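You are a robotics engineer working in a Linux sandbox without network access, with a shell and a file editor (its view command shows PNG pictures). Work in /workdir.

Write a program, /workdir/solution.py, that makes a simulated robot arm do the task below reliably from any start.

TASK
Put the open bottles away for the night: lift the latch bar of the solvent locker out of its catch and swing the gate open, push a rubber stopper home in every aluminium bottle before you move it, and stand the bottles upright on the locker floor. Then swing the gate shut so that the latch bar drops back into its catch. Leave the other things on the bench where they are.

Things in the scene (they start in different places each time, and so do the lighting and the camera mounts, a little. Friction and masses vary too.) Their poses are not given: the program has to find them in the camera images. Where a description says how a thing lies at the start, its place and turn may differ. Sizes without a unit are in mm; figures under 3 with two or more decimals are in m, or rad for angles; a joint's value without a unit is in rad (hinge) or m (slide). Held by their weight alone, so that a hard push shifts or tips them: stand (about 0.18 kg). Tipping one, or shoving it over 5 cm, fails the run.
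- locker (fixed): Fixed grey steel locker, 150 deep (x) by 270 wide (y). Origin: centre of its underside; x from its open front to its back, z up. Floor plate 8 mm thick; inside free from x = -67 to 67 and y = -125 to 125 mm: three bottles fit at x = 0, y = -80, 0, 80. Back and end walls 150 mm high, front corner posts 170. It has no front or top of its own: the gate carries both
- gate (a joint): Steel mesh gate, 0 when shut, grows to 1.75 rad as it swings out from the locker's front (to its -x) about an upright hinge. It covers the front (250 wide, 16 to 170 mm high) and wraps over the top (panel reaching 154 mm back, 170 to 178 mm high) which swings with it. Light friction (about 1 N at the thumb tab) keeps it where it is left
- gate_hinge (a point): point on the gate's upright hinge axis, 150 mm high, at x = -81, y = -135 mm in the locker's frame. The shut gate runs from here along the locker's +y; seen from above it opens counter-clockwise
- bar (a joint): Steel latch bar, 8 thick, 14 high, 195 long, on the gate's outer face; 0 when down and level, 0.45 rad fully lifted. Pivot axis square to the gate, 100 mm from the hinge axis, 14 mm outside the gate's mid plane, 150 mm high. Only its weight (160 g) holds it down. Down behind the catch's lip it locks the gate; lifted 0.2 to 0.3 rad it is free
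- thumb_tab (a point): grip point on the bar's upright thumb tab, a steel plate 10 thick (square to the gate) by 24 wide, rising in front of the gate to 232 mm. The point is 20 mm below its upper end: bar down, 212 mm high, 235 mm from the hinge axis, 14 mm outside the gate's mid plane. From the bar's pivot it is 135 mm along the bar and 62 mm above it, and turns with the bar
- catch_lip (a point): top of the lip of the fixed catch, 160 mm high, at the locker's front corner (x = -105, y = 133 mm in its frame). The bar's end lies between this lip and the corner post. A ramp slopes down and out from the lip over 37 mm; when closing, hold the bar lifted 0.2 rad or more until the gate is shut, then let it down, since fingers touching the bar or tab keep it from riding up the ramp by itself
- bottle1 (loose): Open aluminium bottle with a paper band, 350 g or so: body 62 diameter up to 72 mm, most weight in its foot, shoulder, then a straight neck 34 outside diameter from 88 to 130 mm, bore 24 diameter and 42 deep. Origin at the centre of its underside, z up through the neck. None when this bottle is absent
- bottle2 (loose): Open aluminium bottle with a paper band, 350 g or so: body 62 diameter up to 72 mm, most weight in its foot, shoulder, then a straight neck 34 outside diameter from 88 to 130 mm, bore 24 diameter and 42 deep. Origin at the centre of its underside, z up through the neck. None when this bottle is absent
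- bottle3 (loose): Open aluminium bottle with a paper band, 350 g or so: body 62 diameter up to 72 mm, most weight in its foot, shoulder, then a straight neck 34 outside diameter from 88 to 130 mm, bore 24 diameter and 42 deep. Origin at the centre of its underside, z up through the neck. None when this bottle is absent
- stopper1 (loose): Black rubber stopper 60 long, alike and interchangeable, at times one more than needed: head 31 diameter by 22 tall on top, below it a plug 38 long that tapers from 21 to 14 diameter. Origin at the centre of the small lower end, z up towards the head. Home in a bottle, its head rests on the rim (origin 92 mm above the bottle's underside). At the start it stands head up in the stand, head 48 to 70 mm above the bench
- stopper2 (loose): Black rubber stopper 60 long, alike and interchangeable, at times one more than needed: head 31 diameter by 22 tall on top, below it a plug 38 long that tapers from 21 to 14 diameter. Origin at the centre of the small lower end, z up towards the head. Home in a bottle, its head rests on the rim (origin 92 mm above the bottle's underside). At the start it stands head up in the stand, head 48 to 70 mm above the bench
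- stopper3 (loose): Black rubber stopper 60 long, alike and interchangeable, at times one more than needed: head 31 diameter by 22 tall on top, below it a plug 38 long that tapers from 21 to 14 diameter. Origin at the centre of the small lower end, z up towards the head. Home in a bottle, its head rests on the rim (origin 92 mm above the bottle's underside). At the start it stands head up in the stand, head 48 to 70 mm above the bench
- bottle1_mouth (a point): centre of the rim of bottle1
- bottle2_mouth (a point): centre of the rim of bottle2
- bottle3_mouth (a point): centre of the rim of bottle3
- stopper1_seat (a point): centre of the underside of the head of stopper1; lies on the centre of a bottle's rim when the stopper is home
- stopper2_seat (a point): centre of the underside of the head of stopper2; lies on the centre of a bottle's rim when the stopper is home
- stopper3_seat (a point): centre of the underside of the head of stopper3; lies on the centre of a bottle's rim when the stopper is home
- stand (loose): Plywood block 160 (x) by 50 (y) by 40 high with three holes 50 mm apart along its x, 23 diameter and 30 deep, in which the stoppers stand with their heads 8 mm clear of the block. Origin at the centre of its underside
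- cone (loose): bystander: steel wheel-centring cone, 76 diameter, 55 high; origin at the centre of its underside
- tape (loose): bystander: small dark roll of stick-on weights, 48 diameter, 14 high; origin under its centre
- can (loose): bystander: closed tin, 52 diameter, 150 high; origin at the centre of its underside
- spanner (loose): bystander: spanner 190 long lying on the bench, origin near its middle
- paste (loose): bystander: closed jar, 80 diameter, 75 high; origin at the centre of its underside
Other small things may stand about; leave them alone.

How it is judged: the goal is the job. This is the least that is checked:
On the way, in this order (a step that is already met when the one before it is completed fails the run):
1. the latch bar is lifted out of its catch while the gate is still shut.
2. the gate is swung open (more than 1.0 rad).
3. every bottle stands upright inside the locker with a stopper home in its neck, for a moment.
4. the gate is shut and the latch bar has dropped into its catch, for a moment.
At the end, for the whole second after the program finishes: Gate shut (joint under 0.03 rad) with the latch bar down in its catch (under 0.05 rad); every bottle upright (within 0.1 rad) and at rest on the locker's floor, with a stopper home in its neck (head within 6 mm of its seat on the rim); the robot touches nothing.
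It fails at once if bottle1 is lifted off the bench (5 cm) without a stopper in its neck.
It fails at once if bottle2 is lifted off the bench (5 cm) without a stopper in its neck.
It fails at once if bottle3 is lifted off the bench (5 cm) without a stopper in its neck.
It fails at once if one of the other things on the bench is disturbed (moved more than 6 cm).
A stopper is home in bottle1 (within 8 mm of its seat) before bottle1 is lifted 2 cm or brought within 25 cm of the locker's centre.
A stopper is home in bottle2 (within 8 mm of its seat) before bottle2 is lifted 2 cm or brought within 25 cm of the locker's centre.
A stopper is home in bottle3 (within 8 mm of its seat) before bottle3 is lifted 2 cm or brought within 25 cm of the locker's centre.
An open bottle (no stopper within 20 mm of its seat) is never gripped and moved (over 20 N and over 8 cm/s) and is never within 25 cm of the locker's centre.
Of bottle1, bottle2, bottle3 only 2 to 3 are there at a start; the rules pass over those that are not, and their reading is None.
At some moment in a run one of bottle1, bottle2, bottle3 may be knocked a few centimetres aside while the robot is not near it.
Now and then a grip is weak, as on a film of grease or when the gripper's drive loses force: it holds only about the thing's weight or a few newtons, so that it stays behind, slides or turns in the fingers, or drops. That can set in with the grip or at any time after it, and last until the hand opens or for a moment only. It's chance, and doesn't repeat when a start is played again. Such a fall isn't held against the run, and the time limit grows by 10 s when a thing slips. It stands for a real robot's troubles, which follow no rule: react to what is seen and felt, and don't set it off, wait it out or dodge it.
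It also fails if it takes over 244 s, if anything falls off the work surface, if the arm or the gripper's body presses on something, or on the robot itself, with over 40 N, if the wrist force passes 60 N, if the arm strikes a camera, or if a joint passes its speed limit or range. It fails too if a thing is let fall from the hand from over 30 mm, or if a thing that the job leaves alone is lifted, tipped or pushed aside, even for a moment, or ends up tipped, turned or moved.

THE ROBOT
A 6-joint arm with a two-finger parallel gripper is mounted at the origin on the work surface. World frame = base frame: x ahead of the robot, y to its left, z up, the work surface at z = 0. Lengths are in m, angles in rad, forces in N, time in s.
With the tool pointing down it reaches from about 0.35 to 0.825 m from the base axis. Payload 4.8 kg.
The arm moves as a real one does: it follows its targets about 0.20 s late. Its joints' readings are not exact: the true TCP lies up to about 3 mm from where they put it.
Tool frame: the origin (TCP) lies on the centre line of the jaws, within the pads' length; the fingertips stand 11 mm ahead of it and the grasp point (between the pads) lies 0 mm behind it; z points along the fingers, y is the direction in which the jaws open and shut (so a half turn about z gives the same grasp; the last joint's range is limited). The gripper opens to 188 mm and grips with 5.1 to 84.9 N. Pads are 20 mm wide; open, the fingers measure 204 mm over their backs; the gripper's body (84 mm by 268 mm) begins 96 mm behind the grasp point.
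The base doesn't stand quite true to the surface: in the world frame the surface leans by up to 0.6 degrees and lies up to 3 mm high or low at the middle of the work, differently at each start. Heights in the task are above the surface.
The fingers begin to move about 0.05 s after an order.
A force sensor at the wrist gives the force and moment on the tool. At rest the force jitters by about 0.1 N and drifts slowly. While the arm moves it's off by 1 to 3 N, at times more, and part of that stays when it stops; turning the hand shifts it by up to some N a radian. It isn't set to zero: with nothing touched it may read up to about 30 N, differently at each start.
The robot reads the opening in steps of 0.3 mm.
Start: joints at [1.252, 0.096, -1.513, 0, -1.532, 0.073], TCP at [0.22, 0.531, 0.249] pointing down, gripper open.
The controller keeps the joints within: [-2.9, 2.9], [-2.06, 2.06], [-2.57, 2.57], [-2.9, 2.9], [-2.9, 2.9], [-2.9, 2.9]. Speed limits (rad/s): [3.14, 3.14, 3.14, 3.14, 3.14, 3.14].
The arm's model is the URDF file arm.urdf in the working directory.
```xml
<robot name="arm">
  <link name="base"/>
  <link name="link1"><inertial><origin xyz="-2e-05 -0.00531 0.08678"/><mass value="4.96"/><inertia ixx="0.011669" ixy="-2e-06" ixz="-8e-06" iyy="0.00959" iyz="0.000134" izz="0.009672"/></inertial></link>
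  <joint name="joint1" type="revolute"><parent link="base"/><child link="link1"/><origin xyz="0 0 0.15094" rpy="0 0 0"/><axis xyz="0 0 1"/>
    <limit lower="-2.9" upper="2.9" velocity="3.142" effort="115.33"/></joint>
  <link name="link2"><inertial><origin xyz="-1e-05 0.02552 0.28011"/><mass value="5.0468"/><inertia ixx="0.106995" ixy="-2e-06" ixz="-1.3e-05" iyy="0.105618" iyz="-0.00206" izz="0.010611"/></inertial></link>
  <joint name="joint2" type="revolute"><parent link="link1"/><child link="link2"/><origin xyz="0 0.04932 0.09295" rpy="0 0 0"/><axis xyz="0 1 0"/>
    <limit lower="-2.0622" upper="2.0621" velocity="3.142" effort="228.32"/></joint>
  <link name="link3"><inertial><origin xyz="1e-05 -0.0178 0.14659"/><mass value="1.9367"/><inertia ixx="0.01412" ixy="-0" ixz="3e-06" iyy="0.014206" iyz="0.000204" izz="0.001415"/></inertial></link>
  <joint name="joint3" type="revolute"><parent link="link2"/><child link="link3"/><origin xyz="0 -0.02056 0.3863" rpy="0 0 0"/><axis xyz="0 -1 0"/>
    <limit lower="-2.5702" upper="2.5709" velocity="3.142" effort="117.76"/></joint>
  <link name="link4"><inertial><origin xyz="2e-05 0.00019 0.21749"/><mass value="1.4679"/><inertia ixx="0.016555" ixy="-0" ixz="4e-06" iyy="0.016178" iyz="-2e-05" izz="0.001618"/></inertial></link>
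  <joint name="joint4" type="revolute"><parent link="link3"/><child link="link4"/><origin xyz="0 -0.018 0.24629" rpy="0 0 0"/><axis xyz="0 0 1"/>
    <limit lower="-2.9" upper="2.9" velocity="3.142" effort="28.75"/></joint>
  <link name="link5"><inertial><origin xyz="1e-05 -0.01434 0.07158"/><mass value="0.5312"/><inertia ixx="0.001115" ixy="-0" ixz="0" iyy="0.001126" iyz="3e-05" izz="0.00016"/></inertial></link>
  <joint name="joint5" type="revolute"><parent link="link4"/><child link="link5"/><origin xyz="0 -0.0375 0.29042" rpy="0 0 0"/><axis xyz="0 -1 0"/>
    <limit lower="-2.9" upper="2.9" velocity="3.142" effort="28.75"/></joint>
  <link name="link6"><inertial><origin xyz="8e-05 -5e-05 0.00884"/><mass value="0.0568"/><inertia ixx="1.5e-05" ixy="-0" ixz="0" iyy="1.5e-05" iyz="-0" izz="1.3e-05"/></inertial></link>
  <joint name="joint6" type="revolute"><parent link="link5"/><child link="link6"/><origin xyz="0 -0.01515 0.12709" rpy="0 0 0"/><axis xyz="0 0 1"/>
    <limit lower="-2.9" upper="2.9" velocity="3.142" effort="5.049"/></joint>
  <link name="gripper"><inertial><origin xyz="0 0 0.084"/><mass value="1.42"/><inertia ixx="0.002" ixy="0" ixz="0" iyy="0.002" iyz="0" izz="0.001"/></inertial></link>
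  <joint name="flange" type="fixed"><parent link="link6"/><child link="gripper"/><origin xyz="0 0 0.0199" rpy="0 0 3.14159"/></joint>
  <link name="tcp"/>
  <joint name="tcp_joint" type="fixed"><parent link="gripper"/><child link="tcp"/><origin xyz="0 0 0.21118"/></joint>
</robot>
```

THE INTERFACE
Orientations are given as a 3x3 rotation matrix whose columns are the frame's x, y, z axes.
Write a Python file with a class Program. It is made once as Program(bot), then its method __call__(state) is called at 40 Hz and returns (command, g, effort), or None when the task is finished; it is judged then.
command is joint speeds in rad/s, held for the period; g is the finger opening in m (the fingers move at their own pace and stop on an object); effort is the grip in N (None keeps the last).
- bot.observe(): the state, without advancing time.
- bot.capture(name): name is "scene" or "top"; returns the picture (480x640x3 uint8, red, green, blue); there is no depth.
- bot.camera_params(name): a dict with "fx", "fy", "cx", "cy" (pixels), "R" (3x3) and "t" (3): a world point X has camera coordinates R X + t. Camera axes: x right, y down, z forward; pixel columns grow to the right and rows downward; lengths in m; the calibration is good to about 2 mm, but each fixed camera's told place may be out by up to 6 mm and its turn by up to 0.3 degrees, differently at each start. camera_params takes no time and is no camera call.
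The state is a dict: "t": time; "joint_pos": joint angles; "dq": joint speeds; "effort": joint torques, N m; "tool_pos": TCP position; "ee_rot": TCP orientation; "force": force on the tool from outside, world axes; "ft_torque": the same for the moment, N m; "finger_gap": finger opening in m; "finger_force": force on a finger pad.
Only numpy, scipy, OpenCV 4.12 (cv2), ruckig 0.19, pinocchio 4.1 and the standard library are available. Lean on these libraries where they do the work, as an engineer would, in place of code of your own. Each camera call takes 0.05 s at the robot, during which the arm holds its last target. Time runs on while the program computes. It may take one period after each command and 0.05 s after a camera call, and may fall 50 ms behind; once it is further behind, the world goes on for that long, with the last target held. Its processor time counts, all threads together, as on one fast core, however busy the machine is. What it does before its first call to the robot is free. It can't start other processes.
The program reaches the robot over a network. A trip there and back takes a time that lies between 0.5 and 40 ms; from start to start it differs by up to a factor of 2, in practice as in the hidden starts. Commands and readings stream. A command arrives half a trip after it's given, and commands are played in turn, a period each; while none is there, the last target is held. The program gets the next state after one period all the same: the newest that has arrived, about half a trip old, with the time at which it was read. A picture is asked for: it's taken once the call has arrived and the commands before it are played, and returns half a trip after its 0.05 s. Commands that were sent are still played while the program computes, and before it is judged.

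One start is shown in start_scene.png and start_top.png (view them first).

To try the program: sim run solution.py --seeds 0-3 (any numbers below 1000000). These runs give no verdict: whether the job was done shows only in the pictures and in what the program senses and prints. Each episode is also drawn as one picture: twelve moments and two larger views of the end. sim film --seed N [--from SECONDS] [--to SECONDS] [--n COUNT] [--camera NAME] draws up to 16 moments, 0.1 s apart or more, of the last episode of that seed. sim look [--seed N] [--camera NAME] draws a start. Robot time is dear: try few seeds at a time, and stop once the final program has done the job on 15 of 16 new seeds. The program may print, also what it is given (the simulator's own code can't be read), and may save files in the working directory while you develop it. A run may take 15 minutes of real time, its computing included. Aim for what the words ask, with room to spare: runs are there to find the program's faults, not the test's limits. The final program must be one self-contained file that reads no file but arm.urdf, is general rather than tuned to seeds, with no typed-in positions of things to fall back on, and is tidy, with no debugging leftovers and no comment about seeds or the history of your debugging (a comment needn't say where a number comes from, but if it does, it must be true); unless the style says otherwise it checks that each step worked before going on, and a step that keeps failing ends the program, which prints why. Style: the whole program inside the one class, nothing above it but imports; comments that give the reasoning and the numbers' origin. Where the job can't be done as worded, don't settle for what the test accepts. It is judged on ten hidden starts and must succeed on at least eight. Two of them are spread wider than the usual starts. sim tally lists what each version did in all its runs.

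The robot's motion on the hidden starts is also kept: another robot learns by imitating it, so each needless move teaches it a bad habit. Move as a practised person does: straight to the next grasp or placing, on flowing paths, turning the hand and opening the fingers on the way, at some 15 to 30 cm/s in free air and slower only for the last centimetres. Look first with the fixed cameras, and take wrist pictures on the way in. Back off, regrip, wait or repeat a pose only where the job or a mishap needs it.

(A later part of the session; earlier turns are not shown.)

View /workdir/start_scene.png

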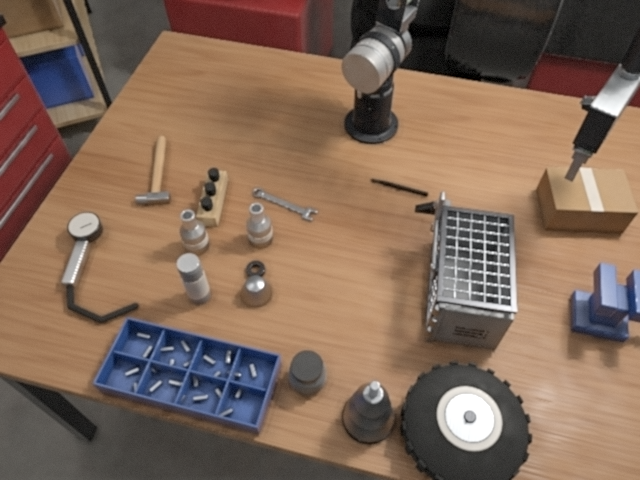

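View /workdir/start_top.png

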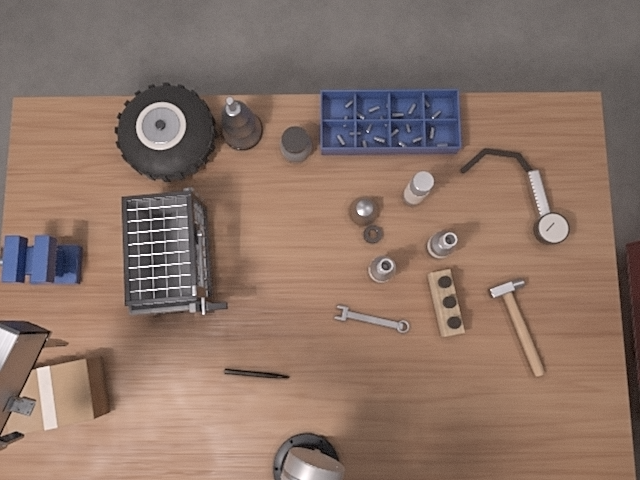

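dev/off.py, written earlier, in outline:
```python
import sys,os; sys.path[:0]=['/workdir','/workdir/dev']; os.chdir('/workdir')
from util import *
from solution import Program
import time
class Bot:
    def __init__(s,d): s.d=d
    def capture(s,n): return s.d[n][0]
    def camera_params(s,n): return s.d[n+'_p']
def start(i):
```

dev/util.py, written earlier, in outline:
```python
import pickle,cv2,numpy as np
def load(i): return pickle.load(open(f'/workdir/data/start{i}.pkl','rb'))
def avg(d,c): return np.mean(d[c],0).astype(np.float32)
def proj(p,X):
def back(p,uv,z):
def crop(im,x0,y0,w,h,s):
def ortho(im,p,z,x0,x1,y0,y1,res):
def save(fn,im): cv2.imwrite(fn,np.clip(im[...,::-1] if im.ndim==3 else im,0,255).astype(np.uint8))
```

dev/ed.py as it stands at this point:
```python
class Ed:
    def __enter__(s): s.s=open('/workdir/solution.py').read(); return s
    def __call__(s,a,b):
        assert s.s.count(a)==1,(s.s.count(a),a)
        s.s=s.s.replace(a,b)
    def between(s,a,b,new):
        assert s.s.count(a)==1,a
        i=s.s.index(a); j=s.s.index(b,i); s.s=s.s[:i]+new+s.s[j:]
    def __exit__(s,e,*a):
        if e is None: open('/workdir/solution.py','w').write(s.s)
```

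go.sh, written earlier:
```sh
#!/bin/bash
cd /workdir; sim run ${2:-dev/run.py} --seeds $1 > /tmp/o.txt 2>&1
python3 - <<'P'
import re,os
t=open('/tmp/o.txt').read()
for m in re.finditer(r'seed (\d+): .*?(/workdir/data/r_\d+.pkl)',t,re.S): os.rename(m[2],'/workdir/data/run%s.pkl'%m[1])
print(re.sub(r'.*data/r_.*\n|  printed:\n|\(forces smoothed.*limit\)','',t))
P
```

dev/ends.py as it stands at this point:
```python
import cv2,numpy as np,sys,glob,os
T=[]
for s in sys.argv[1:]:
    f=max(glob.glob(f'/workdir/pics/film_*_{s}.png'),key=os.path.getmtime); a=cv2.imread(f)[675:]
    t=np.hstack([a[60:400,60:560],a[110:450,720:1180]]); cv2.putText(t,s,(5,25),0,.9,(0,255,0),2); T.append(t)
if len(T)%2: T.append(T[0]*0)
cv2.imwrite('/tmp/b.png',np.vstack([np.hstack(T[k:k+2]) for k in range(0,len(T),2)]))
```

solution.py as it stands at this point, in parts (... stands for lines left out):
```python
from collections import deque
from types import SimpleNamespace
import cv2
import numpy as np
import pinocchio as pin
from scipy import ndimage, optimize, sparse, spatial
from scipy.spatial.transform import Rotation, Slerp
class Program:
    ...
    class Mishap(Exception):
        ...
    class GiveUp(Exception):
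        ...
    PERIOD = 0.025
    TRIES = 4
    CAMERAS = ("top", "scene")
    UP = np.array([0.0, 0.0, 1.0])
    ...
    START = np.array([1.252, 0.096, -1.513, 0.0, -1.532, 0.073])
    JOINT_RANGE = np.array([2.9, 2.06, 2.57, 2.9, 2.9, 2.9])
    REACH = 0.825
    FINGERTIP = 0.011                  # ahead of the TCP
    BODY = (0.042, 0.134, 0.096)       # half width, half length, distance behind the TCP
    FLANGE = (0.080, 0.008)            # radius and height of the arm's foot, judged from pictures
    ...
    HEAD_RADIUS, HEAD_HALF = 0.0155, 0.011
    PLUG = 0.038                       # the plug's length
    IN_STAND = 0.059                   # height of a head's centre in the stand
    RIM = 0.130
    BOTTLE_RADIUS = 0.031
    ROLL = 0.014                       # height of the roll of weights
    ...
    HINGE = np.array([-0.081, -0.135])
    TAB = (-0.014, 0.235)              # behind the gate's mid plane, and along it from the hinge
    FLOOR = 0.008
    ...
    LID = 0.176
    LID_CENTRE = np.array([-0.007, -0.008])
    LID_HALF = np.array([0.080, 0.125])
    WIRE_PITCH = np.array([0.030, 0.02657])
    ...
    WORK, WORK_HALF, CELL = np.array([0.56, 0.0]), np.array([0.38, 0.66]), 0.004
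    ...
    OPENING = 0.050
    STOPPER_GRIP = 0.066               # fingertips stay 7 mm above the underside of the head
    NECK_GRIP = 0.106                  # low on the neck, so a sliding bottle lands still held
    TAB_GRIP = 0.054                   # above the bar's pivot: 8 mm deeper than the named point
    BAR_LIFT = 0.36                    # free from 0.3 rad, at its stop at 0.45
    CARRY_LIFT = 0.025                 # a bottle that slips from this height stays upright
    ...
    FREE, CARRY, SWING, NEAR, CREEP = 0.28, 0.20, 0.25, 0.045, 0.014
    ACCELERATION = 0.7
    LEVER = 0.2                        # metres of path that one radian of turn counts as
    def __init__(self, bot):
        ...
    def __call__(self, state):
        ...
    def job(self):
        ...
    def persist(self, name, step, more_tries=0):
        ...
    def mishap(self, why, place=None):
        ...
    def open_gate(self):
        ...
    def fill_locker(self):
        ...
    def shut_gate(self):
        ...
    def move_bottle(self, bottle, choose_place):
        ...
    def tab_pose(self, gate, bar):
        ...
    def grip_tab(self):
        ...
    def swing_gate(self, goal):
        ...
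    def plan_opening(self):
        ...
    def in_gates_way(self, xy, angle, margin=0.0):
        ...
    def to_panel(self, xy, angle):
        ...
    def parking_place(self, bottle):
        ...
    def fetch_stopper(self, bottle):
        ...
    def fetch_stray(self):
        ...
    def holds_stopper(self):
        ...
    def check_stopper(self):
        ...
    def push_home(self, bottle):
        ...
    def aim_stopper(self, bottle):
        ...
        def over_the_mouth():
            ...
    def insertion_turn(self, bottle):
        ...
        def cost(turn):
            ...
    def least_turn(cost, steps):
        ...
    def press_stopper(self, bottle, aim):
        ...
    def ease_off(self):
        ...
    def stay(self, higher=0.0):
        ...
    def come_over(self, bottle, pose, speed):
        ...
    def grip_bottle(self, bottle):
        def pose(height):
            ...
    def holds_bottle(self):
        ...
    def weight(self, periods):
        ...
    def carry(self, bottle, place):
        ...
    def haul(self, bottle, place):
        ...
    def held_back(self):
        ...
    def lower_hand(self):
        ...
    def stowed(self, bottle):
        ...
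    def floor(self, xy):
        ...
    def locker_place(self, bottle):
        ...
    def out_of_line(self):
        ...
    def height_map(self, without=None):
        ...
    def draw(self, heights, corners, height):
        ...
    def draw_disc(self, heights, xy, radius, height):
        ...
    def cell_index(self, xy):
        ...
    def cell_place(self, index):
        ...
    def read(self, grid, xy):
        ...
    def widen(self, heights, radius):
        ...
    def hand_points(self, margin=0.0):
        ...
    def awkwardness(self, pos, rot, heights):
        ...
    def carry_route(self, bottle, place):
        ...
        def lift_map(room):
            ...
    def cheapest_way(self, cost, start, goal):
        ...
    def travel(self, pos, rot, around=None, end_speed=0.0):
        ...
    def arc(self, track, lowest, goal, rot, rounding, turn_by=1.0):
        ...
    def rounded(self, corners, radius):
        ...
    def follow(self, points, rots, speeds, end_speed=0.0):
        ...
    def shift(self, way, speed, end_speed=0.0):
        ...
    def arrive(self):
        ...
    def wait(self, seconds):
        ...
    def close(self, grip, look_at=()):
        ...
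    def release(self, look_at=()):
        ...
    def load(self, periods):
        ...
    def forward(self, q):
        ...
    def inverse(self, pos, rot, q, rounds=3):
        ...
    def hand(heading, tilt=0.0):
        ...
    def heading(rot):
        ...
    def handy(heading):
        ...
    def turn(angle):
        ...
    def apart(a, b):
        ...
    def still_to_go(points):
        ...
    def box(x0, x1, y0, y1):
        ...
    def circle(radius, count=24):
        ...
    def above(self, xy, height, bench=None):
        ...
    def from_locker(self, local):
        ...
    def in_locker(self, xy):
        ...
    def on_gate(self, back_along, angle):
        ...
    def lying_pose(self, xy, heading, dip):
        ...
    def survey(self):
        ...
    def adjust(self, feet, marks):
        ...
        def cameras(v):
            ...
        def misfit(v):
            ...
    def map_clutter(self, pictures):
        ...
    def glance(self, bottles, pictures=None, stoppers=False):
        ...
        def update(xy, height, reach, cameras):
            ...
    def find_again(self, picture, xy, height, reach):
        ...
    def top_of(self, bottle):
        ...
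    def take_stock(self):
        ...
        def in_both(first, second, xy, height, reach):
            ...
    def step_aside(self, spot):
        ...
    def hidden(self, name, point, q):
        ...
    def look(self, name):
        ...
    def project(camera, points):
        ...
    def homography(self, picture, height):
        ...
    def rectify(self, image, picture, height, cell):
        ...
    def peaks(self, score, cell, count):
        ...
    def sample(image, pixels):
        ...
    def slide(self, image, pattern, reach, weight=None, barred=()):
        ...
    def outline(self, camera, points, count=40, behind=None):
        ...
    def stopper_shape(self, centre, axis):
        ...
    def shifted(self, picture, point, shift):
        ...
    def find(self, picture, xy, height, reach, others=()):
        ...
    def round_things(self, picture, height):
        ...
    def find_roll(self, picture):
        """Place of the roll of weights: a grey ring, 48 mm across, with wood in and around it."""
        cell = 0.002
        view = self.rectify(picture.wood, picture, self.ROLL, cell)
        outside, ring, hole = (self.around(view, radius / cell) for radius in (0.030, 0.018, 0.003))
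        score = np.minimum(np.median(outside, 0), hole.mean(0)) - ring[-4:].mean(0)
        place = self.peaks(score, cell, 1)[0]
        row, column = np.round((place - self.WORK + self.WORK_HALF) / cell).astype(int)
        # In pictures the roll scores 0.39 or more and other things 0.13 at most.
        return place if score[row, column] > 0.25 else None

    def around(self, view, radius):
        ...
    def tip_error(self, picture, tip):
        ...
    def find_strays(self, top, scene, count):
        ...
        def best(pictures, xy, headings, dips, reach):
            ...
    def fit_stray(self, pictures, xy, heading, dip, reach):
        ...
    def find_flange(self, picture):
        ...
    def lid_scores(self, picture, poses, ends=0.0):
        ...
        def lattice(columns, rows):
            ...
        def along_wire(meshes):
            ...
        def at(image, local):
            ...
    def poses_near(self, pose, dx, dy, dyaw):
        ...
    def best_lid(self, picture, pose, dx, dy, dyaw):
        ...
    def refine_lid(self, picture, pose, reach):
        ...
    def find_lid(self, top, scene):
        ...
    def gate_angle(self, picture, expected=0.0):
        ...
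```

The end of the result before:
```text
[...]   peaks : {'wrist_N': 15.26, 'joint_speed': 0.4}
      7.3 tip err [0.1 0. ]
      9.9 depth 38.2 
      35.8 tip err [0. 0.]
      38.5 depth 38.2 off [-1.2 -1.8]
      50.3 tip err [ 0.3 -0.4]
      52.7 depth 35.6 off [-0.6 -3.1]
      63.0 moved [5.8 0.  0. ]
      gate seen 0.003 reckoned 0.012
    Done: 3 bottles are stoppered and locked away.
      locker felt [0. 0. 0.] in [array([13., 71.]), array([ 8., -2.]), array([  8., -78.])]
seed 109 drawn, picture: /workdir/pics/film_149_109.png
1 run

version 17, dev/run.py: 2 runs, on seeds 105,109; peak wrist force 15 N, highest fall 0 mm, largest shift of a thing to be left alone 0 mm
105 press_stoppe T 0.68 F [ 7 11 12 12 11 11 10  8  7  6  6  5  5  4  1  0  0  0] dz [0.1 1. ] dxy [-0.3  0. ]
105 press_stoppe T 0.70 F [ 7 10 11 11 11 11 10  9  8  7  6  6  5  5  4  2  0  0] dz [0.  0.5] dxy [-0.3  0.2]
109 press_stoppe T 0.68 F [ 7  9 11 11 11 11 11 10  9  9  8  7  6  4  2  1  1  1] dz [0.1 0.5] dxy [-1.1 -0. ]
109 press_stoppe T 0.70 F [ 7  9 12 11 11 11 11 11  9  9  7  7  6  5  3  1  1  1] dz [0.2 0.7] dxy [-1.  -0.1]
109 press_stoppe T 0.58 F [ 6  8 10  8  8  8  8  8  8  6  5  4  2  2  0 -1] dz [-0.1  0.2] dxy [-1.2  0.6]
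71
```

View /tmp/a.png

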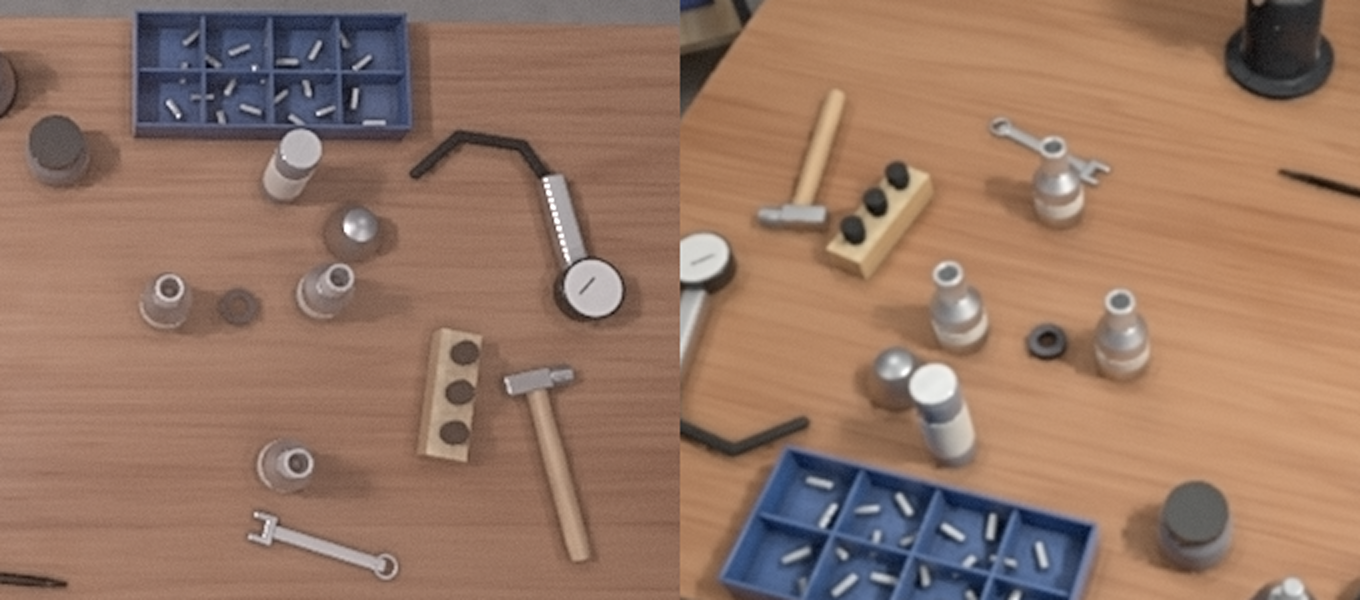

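```bash
cd /workdir/dev && cat > tint.py <<'E'
from off import *
R=[]
for i in range(112):
    p=start(i); row=[i]; P={n:p.look(n) for n in p.CAMERAS}
    cell=.002; view=p.rectify(P['top'].wood,P['top'],p.ROLL,cell); o,r,h=(p.around(view,x/cell) for x in(.03,.018,.003)); sc=np.minimum(np.median(o,0),h.mean(0))-r[-4:].mean(0); roll=p.peaks(sc,cell,1)[0]
    for n in P:
        t=P[n].red-P[n].blue; w=np.median(p.rectify(t,P[n],0,.02)); S=lambda X:np.median(p.sample(t,p.project(p.cameras[n],X)[None]))/w
        g=np.stack(np.meshgrid(np.linspace(-.06,.06,9),np.linspace(-.11,.11,15)),-1).reshape(-1,2)
        row+=[w,S(p.above(p.from_locker(g),p.LID)),S(p.above(roll,p.ROLL)+p.circle(.018)),np.mean([S(p.above(b.xy,.13)+p.circle(.0145)) for b in p.bottles]),np.percentile(p.rectify(t,P[n],0,.02)[5:25,15:50]/w,35)]
    R.append(row)
R=np.array(R); np.set_printoptions(precision=2); print(R[np.argsort(-R[:,3])[:10]]); print(np.percentile(R,[0,10,50,90,100],axis=0)); print(np.corrcoef(R[:,1:5].T))
E
python3 tint.py
```

```text
[[71.    0.36  0.01  0.69  0.28  1.    0.48 -0.07  0.22  0.25  1.02]
 [79.    0.36  0.03  0.51  0.17  1.03  0.47 -0.1   0.36  0.3   1.  ]
 [24.    0.39  0.03  0.49  0.13  0.98  0.49 -0.06  0.36  0.2   0.99]
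 [49.    0.37  0.06  0.47  0.21  1.    0.51  0.02  0.49  0.29  0.99]
 [58.    0.38  0.06  0.44  0.14  0.98  0.37 -0.06  0.03  0.21  0.78]
 [17.    0.34  0.02  0.43  0.13  0.99  0.39 -0.12  0.22  0.21  1.02]
 [97.    0.42  0.01  0.42  0.19  0.97  0.51 -0.1   0.29  0.3   0.47]
 [72.    0.39  0.08  0.42  0.17  1.02  0.5  -0.01  0.48  0.3   1.  ]
 [ 6.    0.42  0.05  0.41  0.18  0.95  0.47  0.05  0.33  0.21  0.7 ]
 [54.    0.41 -0.02  0.41  0.11  1.    0.47 -0.07  0.16  0.18  0.86]]
[[  0.     0.33  -0.1    0.13   0.03   0.87   0.31  -0.15  -0.     0.04   0.4 ]
 [ 11.1    0.35  -0.05   0.18   0.09   0.95   0.39  -0.1    0.09   0.14   0.65]
 [ 55.5    0.38  -0.     0.26   0.12   0.98   0.47  -0.04   0.29   0.24   0.97]
 [ 99.9    0.42   0.05   0.4    0.17   1.02   0.52   0.02   0.48   0.31   1.03]
 [111.     0.43   0.15   0.69   0.28   1.04   0.57   0.14   0.55   0.39   1.12]]
[[1.   0.18 0.03 0.13]
 [0.18 1.   0.54 0.47]
 [0.03 0.54 1.   0.66]
 [0.13 0.47 0.66 1.  ]]
```

```bash
cd /workdir/dev && cat > tv.py <<'E'
from off import *
T=[]
for i in map(int,sys.argv[1:]):
    p=start(i); row=[]
    for n,sl in(('top',np.s_[100:400,200:560]),('scene',np.s_[90:390,90:450])):
        P=p.look(n); t=P.red-P.blue; t/=np.median(p.rectify(t,P,0,.02))
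        row+=[load(i)[n][0][sl],cv2.applyColorMap(np.uint8(np.clip((t-.2),0,1)*255),cv2.COLORMAP_TURBO)[...,::-1][sl]]
    row.append(cv2.resize(mapimg(p.clutter)[::-1,::-1][20:170,100:280],(360,300),interpolation=0)); T.append(np.hstack(row))
save('/tmp/a.png',np.vstack(T))
E
python3 tv.py 71 79 24 49 109
```

View /tmp/a.png

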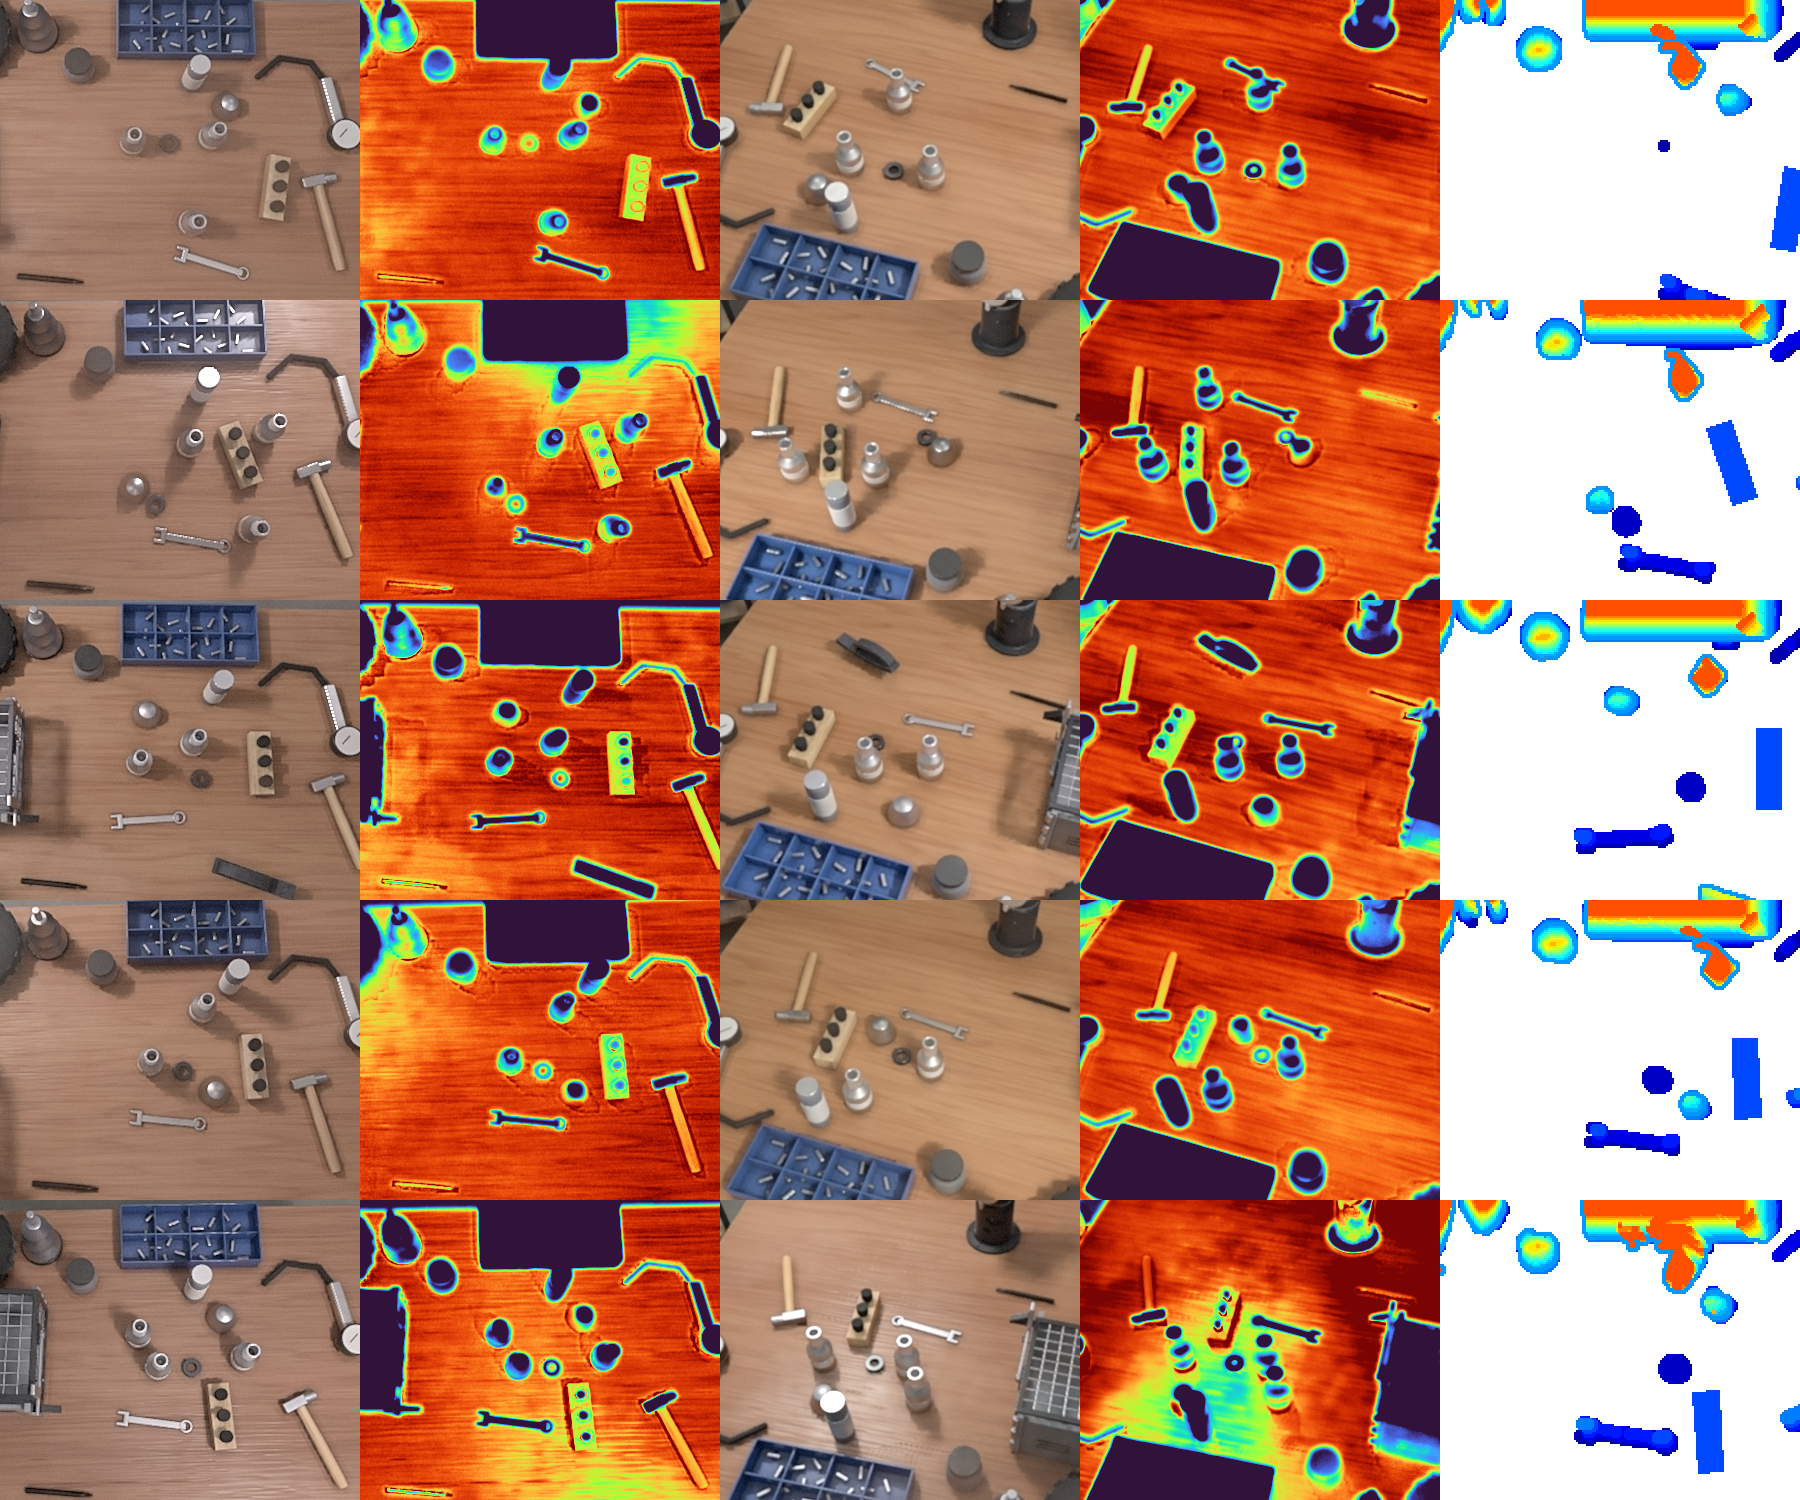

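```bash
cd /workdir/dev && ls ../pics | grep -E "_10[4-9].png" | tr '\n' ' '; cat > mv2.py <<'E'
from util import *
import sys,glob
T=[]
for a in sys.argv[1:]:
    s=a.split('_')[-1]; f=f'/workdir/pics/film_{a}.png' if '_' in a else max(glob.glob(f'/workdir/pics/film_*_{s}.png'),key=os.path.getmtime)
    b=cv2.resize(cv2.imread(f,0)[675:,:600],(640,480),interpolation=cv2.INTER_CUBIC); a=cv2.cvtColor(load(int(s))['top'][0],cv2.COLOR_RGB2GRAY)
    b=np.uint8(np.clip(b*(np.median(a)/np.median(b)),0,255))
    t=cv2.resize(np.dstack([a,b,b])[110:380,230:550],None,fx=2,fy=2,interpolation=cv2.INTER_CUBIC); cv2.putText(t,s,(5,25),0,.9,(0,255,0),2); T.append(t)
while len(T)%3: T.append(T[0]*0)
save('/tmp/a.png',np.vstack([np.hstack(T[k:k+3]) for k in range(0,len(T),3)]))
E
sed -i '1a import os' mv2.py; n=$(ls ../pics | grep -E "film_.*_104.png" | sort -t_ -k2 -n | head -1 | cut -d_ -f2); python3 mv2.py ${n}_104 ${n}_105 ${n}_106 ${n}_107 ${n}_108 ${n}_109
```

View /tmp/a.png

```text
film_148_105.png film_149_109.png film_98_104.png film_98_105.png film_98_106.png film_98_107.png film_98_108.png film_98_109.png film_99_105.png part_3_105.png
```

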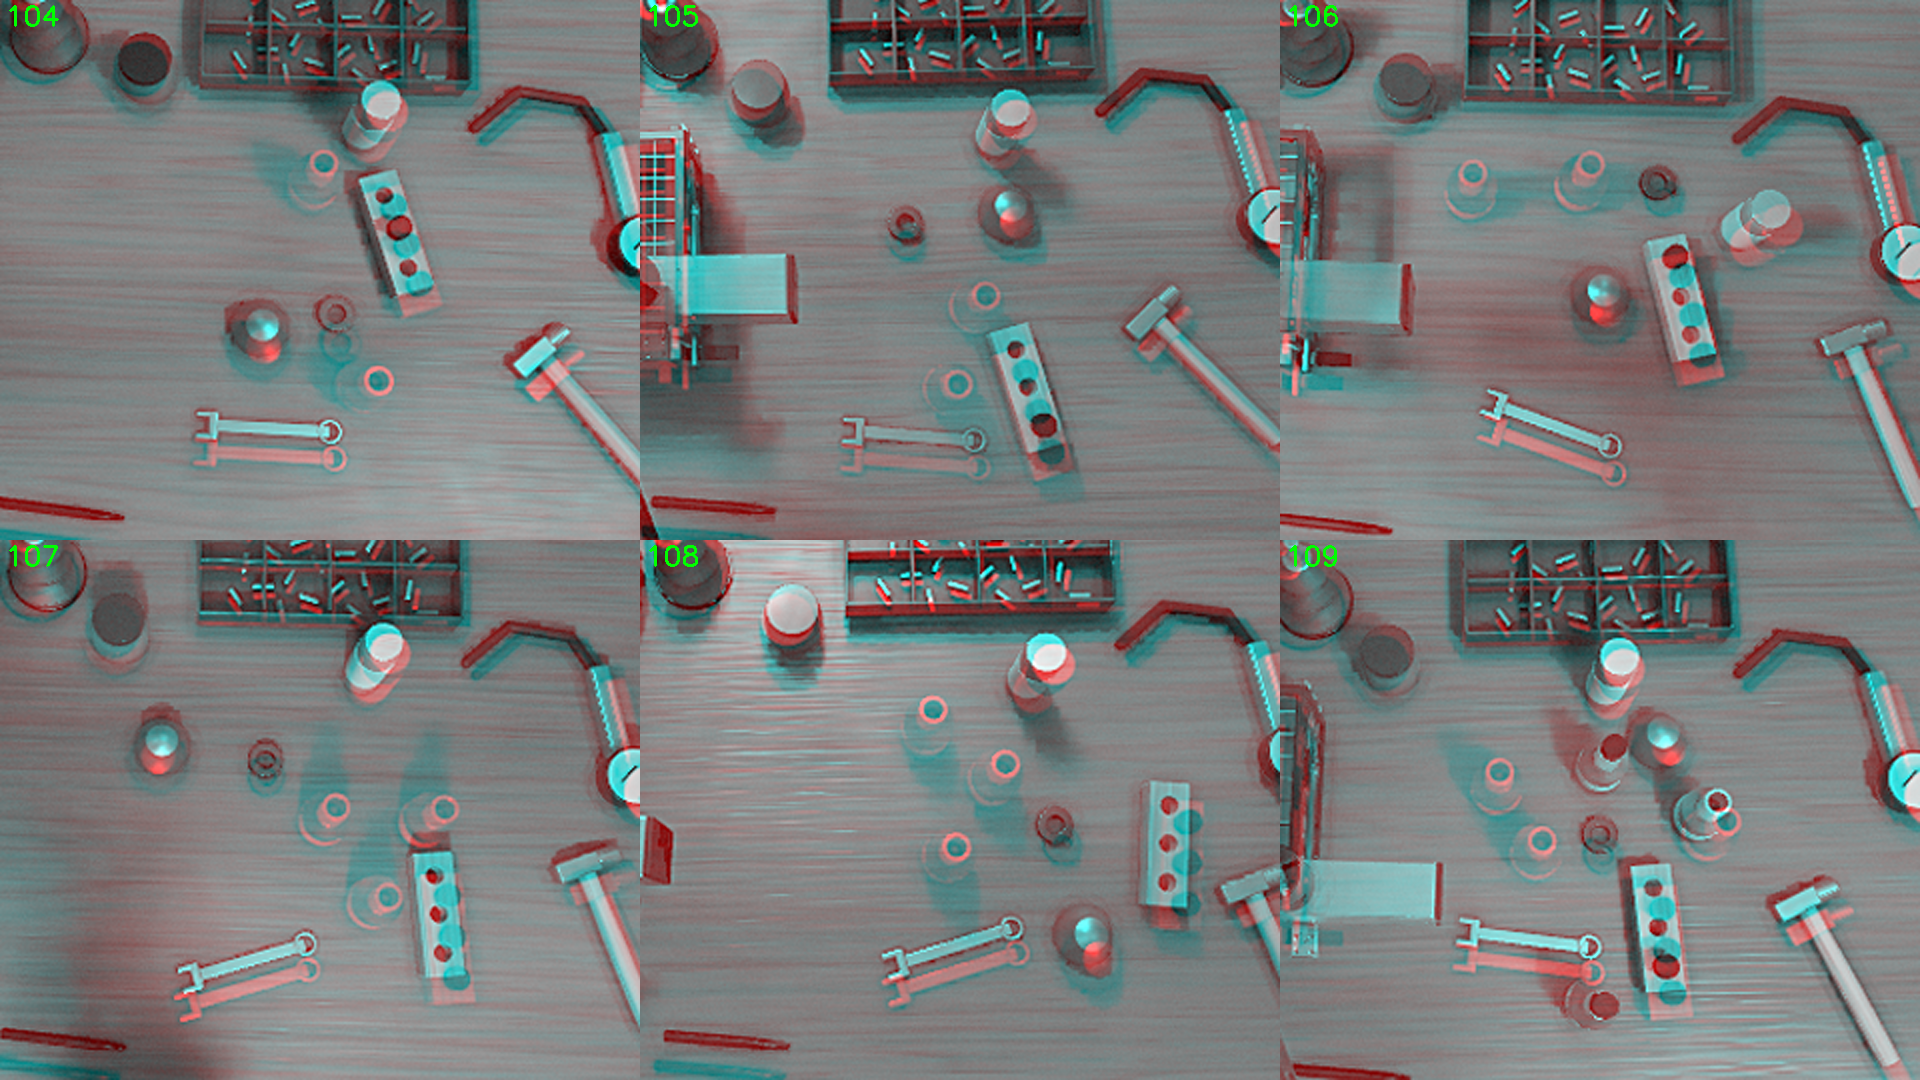

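```bash
cd /workdir/dev && python3 - <<'E'
s=open('mv2.py').read()
s=s.replace("    b=np.uint8(np.clip","""    sift=cv2.SIFT_create(); (ka,da),(kb,db)=sift.detectAndCompute(a,None),sift.detectAndCompute(b,None); m=cv2.BFMatcher(crossCheck=True).match(db,da)
    H=cv2.findHomography(np.float32([kb[x.queryIdx].pt for x in m]),np.float32([ka[x.trainIdx].pt for x in m]),cv2.RANSAC,1.0)[0]; b=cv2.warpPerspective(b,H,(640,480))
    b=np.uint8(np.clip""")
open('mv2.py','w').write(s)
E
python3 mv2.py 98_104 98_105 98_106 98_107 98_108 98_109
```

View /tmp/a.png

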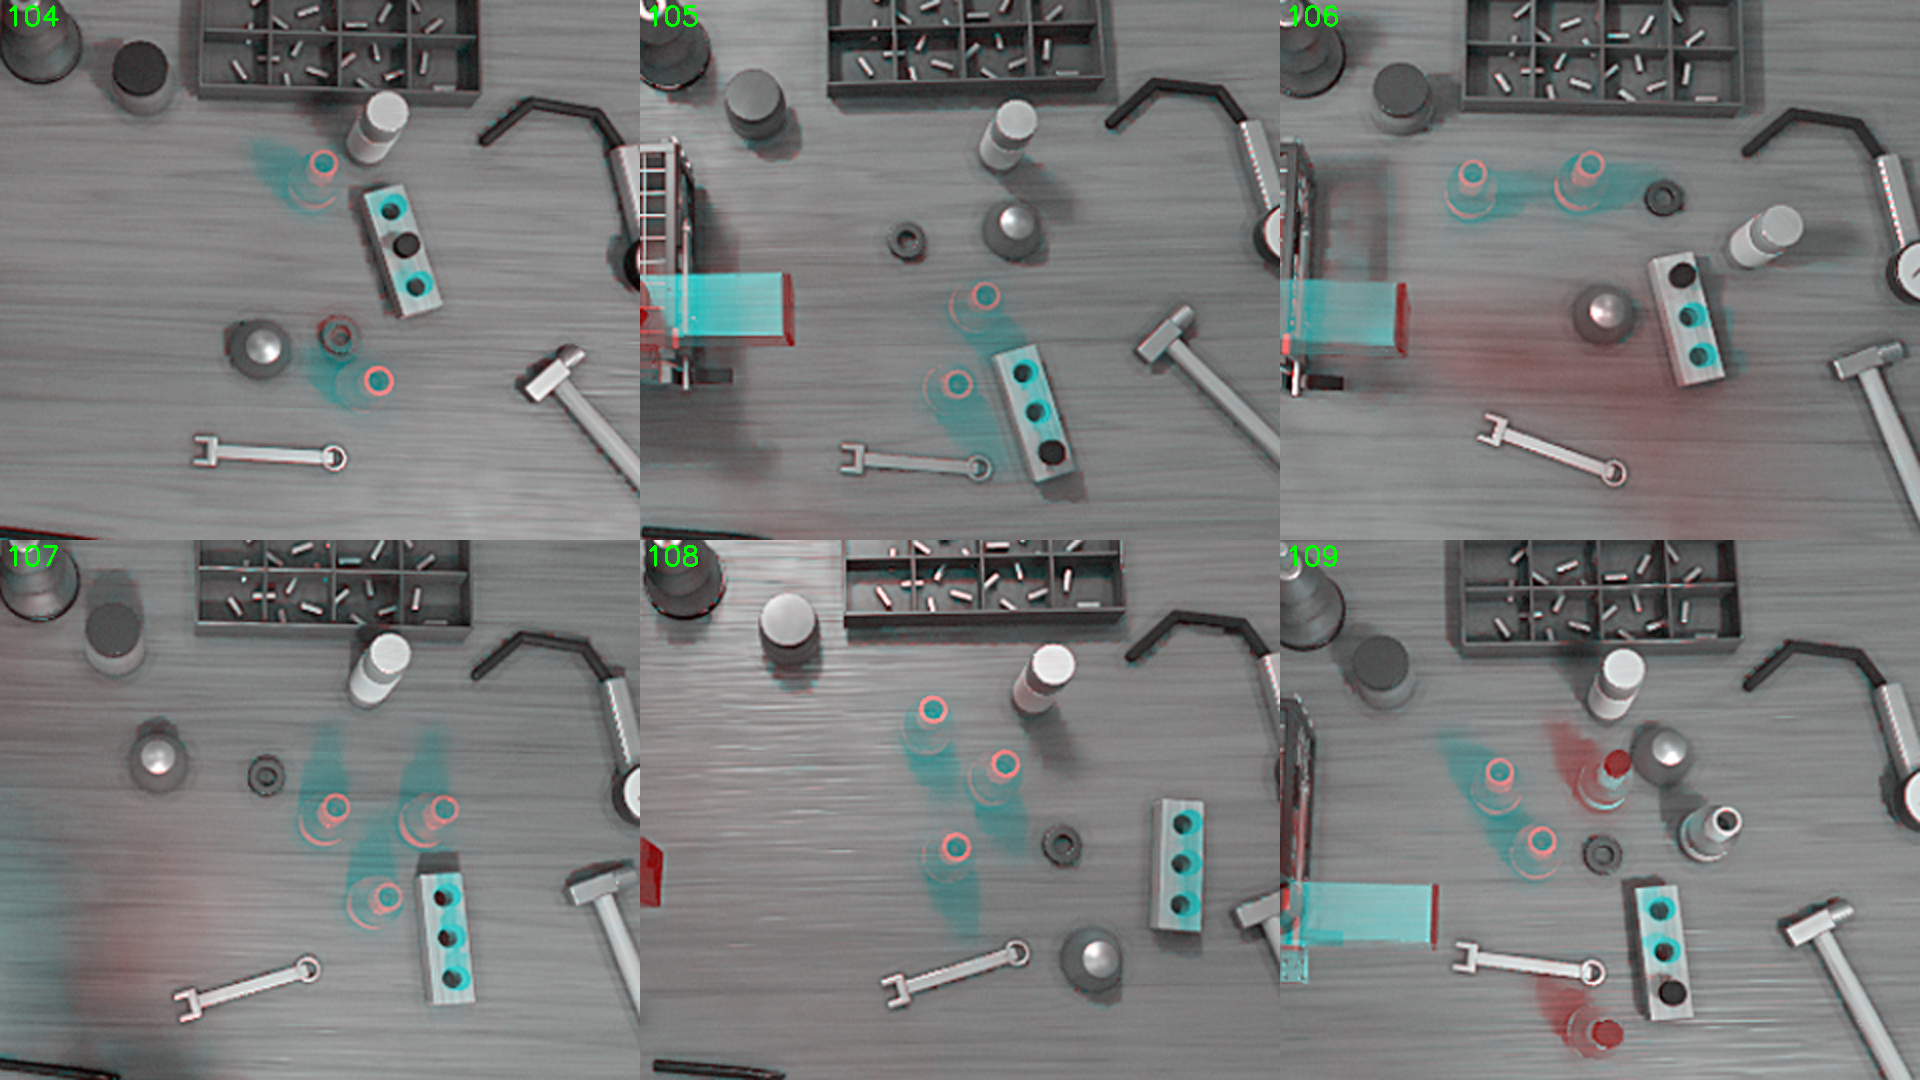

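```bash
cd /workdir/dev && python3 - <<'E'
from ed import Ed
with Ed() as rep:
    rep('''scores 0.39 or more and other things 0.13 at most.
        return place if score[row, column] > 0.25 else None''','''mostly scores 0.4 or more, other things 0.13 at most.
        return place if score[row, column] > 0.19 else None''')
E
./go.sh 104; sim tally | tail -2 | head -1; python3 - <<'E'
from off import *
d=pickle.load(open('/workdir/data/run104.pkl','rb')); p=start(104); r=p.find_roll(p.look('top')); T=[]
for n,tag,st,im in d['pics']:
    u=p.project(p.cameras[n],p.above(r,.014)).astype(int); t=cv2.resize(im[u[1]-60:u[1]+30,u[0]-45:u[0]+45],None,fx=3.5,fy=3.5,interpolation=cv2.INTER_CUBIC); cv2.circle(t,(159,212),2,(255,0,0),-1); cv2.putText(t,'%.1f'%st['t'],(3,20),0,.7,(0,255,0),2); T.append(t)
while len(T)%6: T.append(T[0]*0)
save('/tmp/a.png',np.vstack([np.hstack(T[k:k+6]) for k in range(0,len(T),6)]))
print(r,[b.xy for b in p.bottles], start(71).find_roll(start(71).look('top')))
E
```

View /tmp/a.png

```text
seed 104: ran (47.74 s, 0.31 s of it while the program computed)
  peaks : {'wrist_N': 12.88, 'joint_speed': 0.4}
      12.0 tip err [0. 0.]
      14.6 depth 37.6 
      27.8 moved [24.6  0. ]
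      28.7 tip err [-0.1  0.2]
      31.3 depth 37.3 
      gate seen 0.000 reckoned 0.000
    Done: 2 bottles are stoppered and locked away.
      locker felt [0. 0. 0.] in [array([ 9., 54.]), array([  9., -22.])]
seed 104 drawn, picture: /workdir/pics/film_150_104.png
1 run

version 17, dev/run.py: 3 runs, on seeds 104-105,109; peak wrist force 15 N, highest fall 0 mm, largest shift of a thing to be left alone 10 mm
[ 0.472 -0.226] [array([ 0.41762741, -0.24982585]), array([ 0.66956139, -0.18763285])] [ 0.56  -0.176]
```

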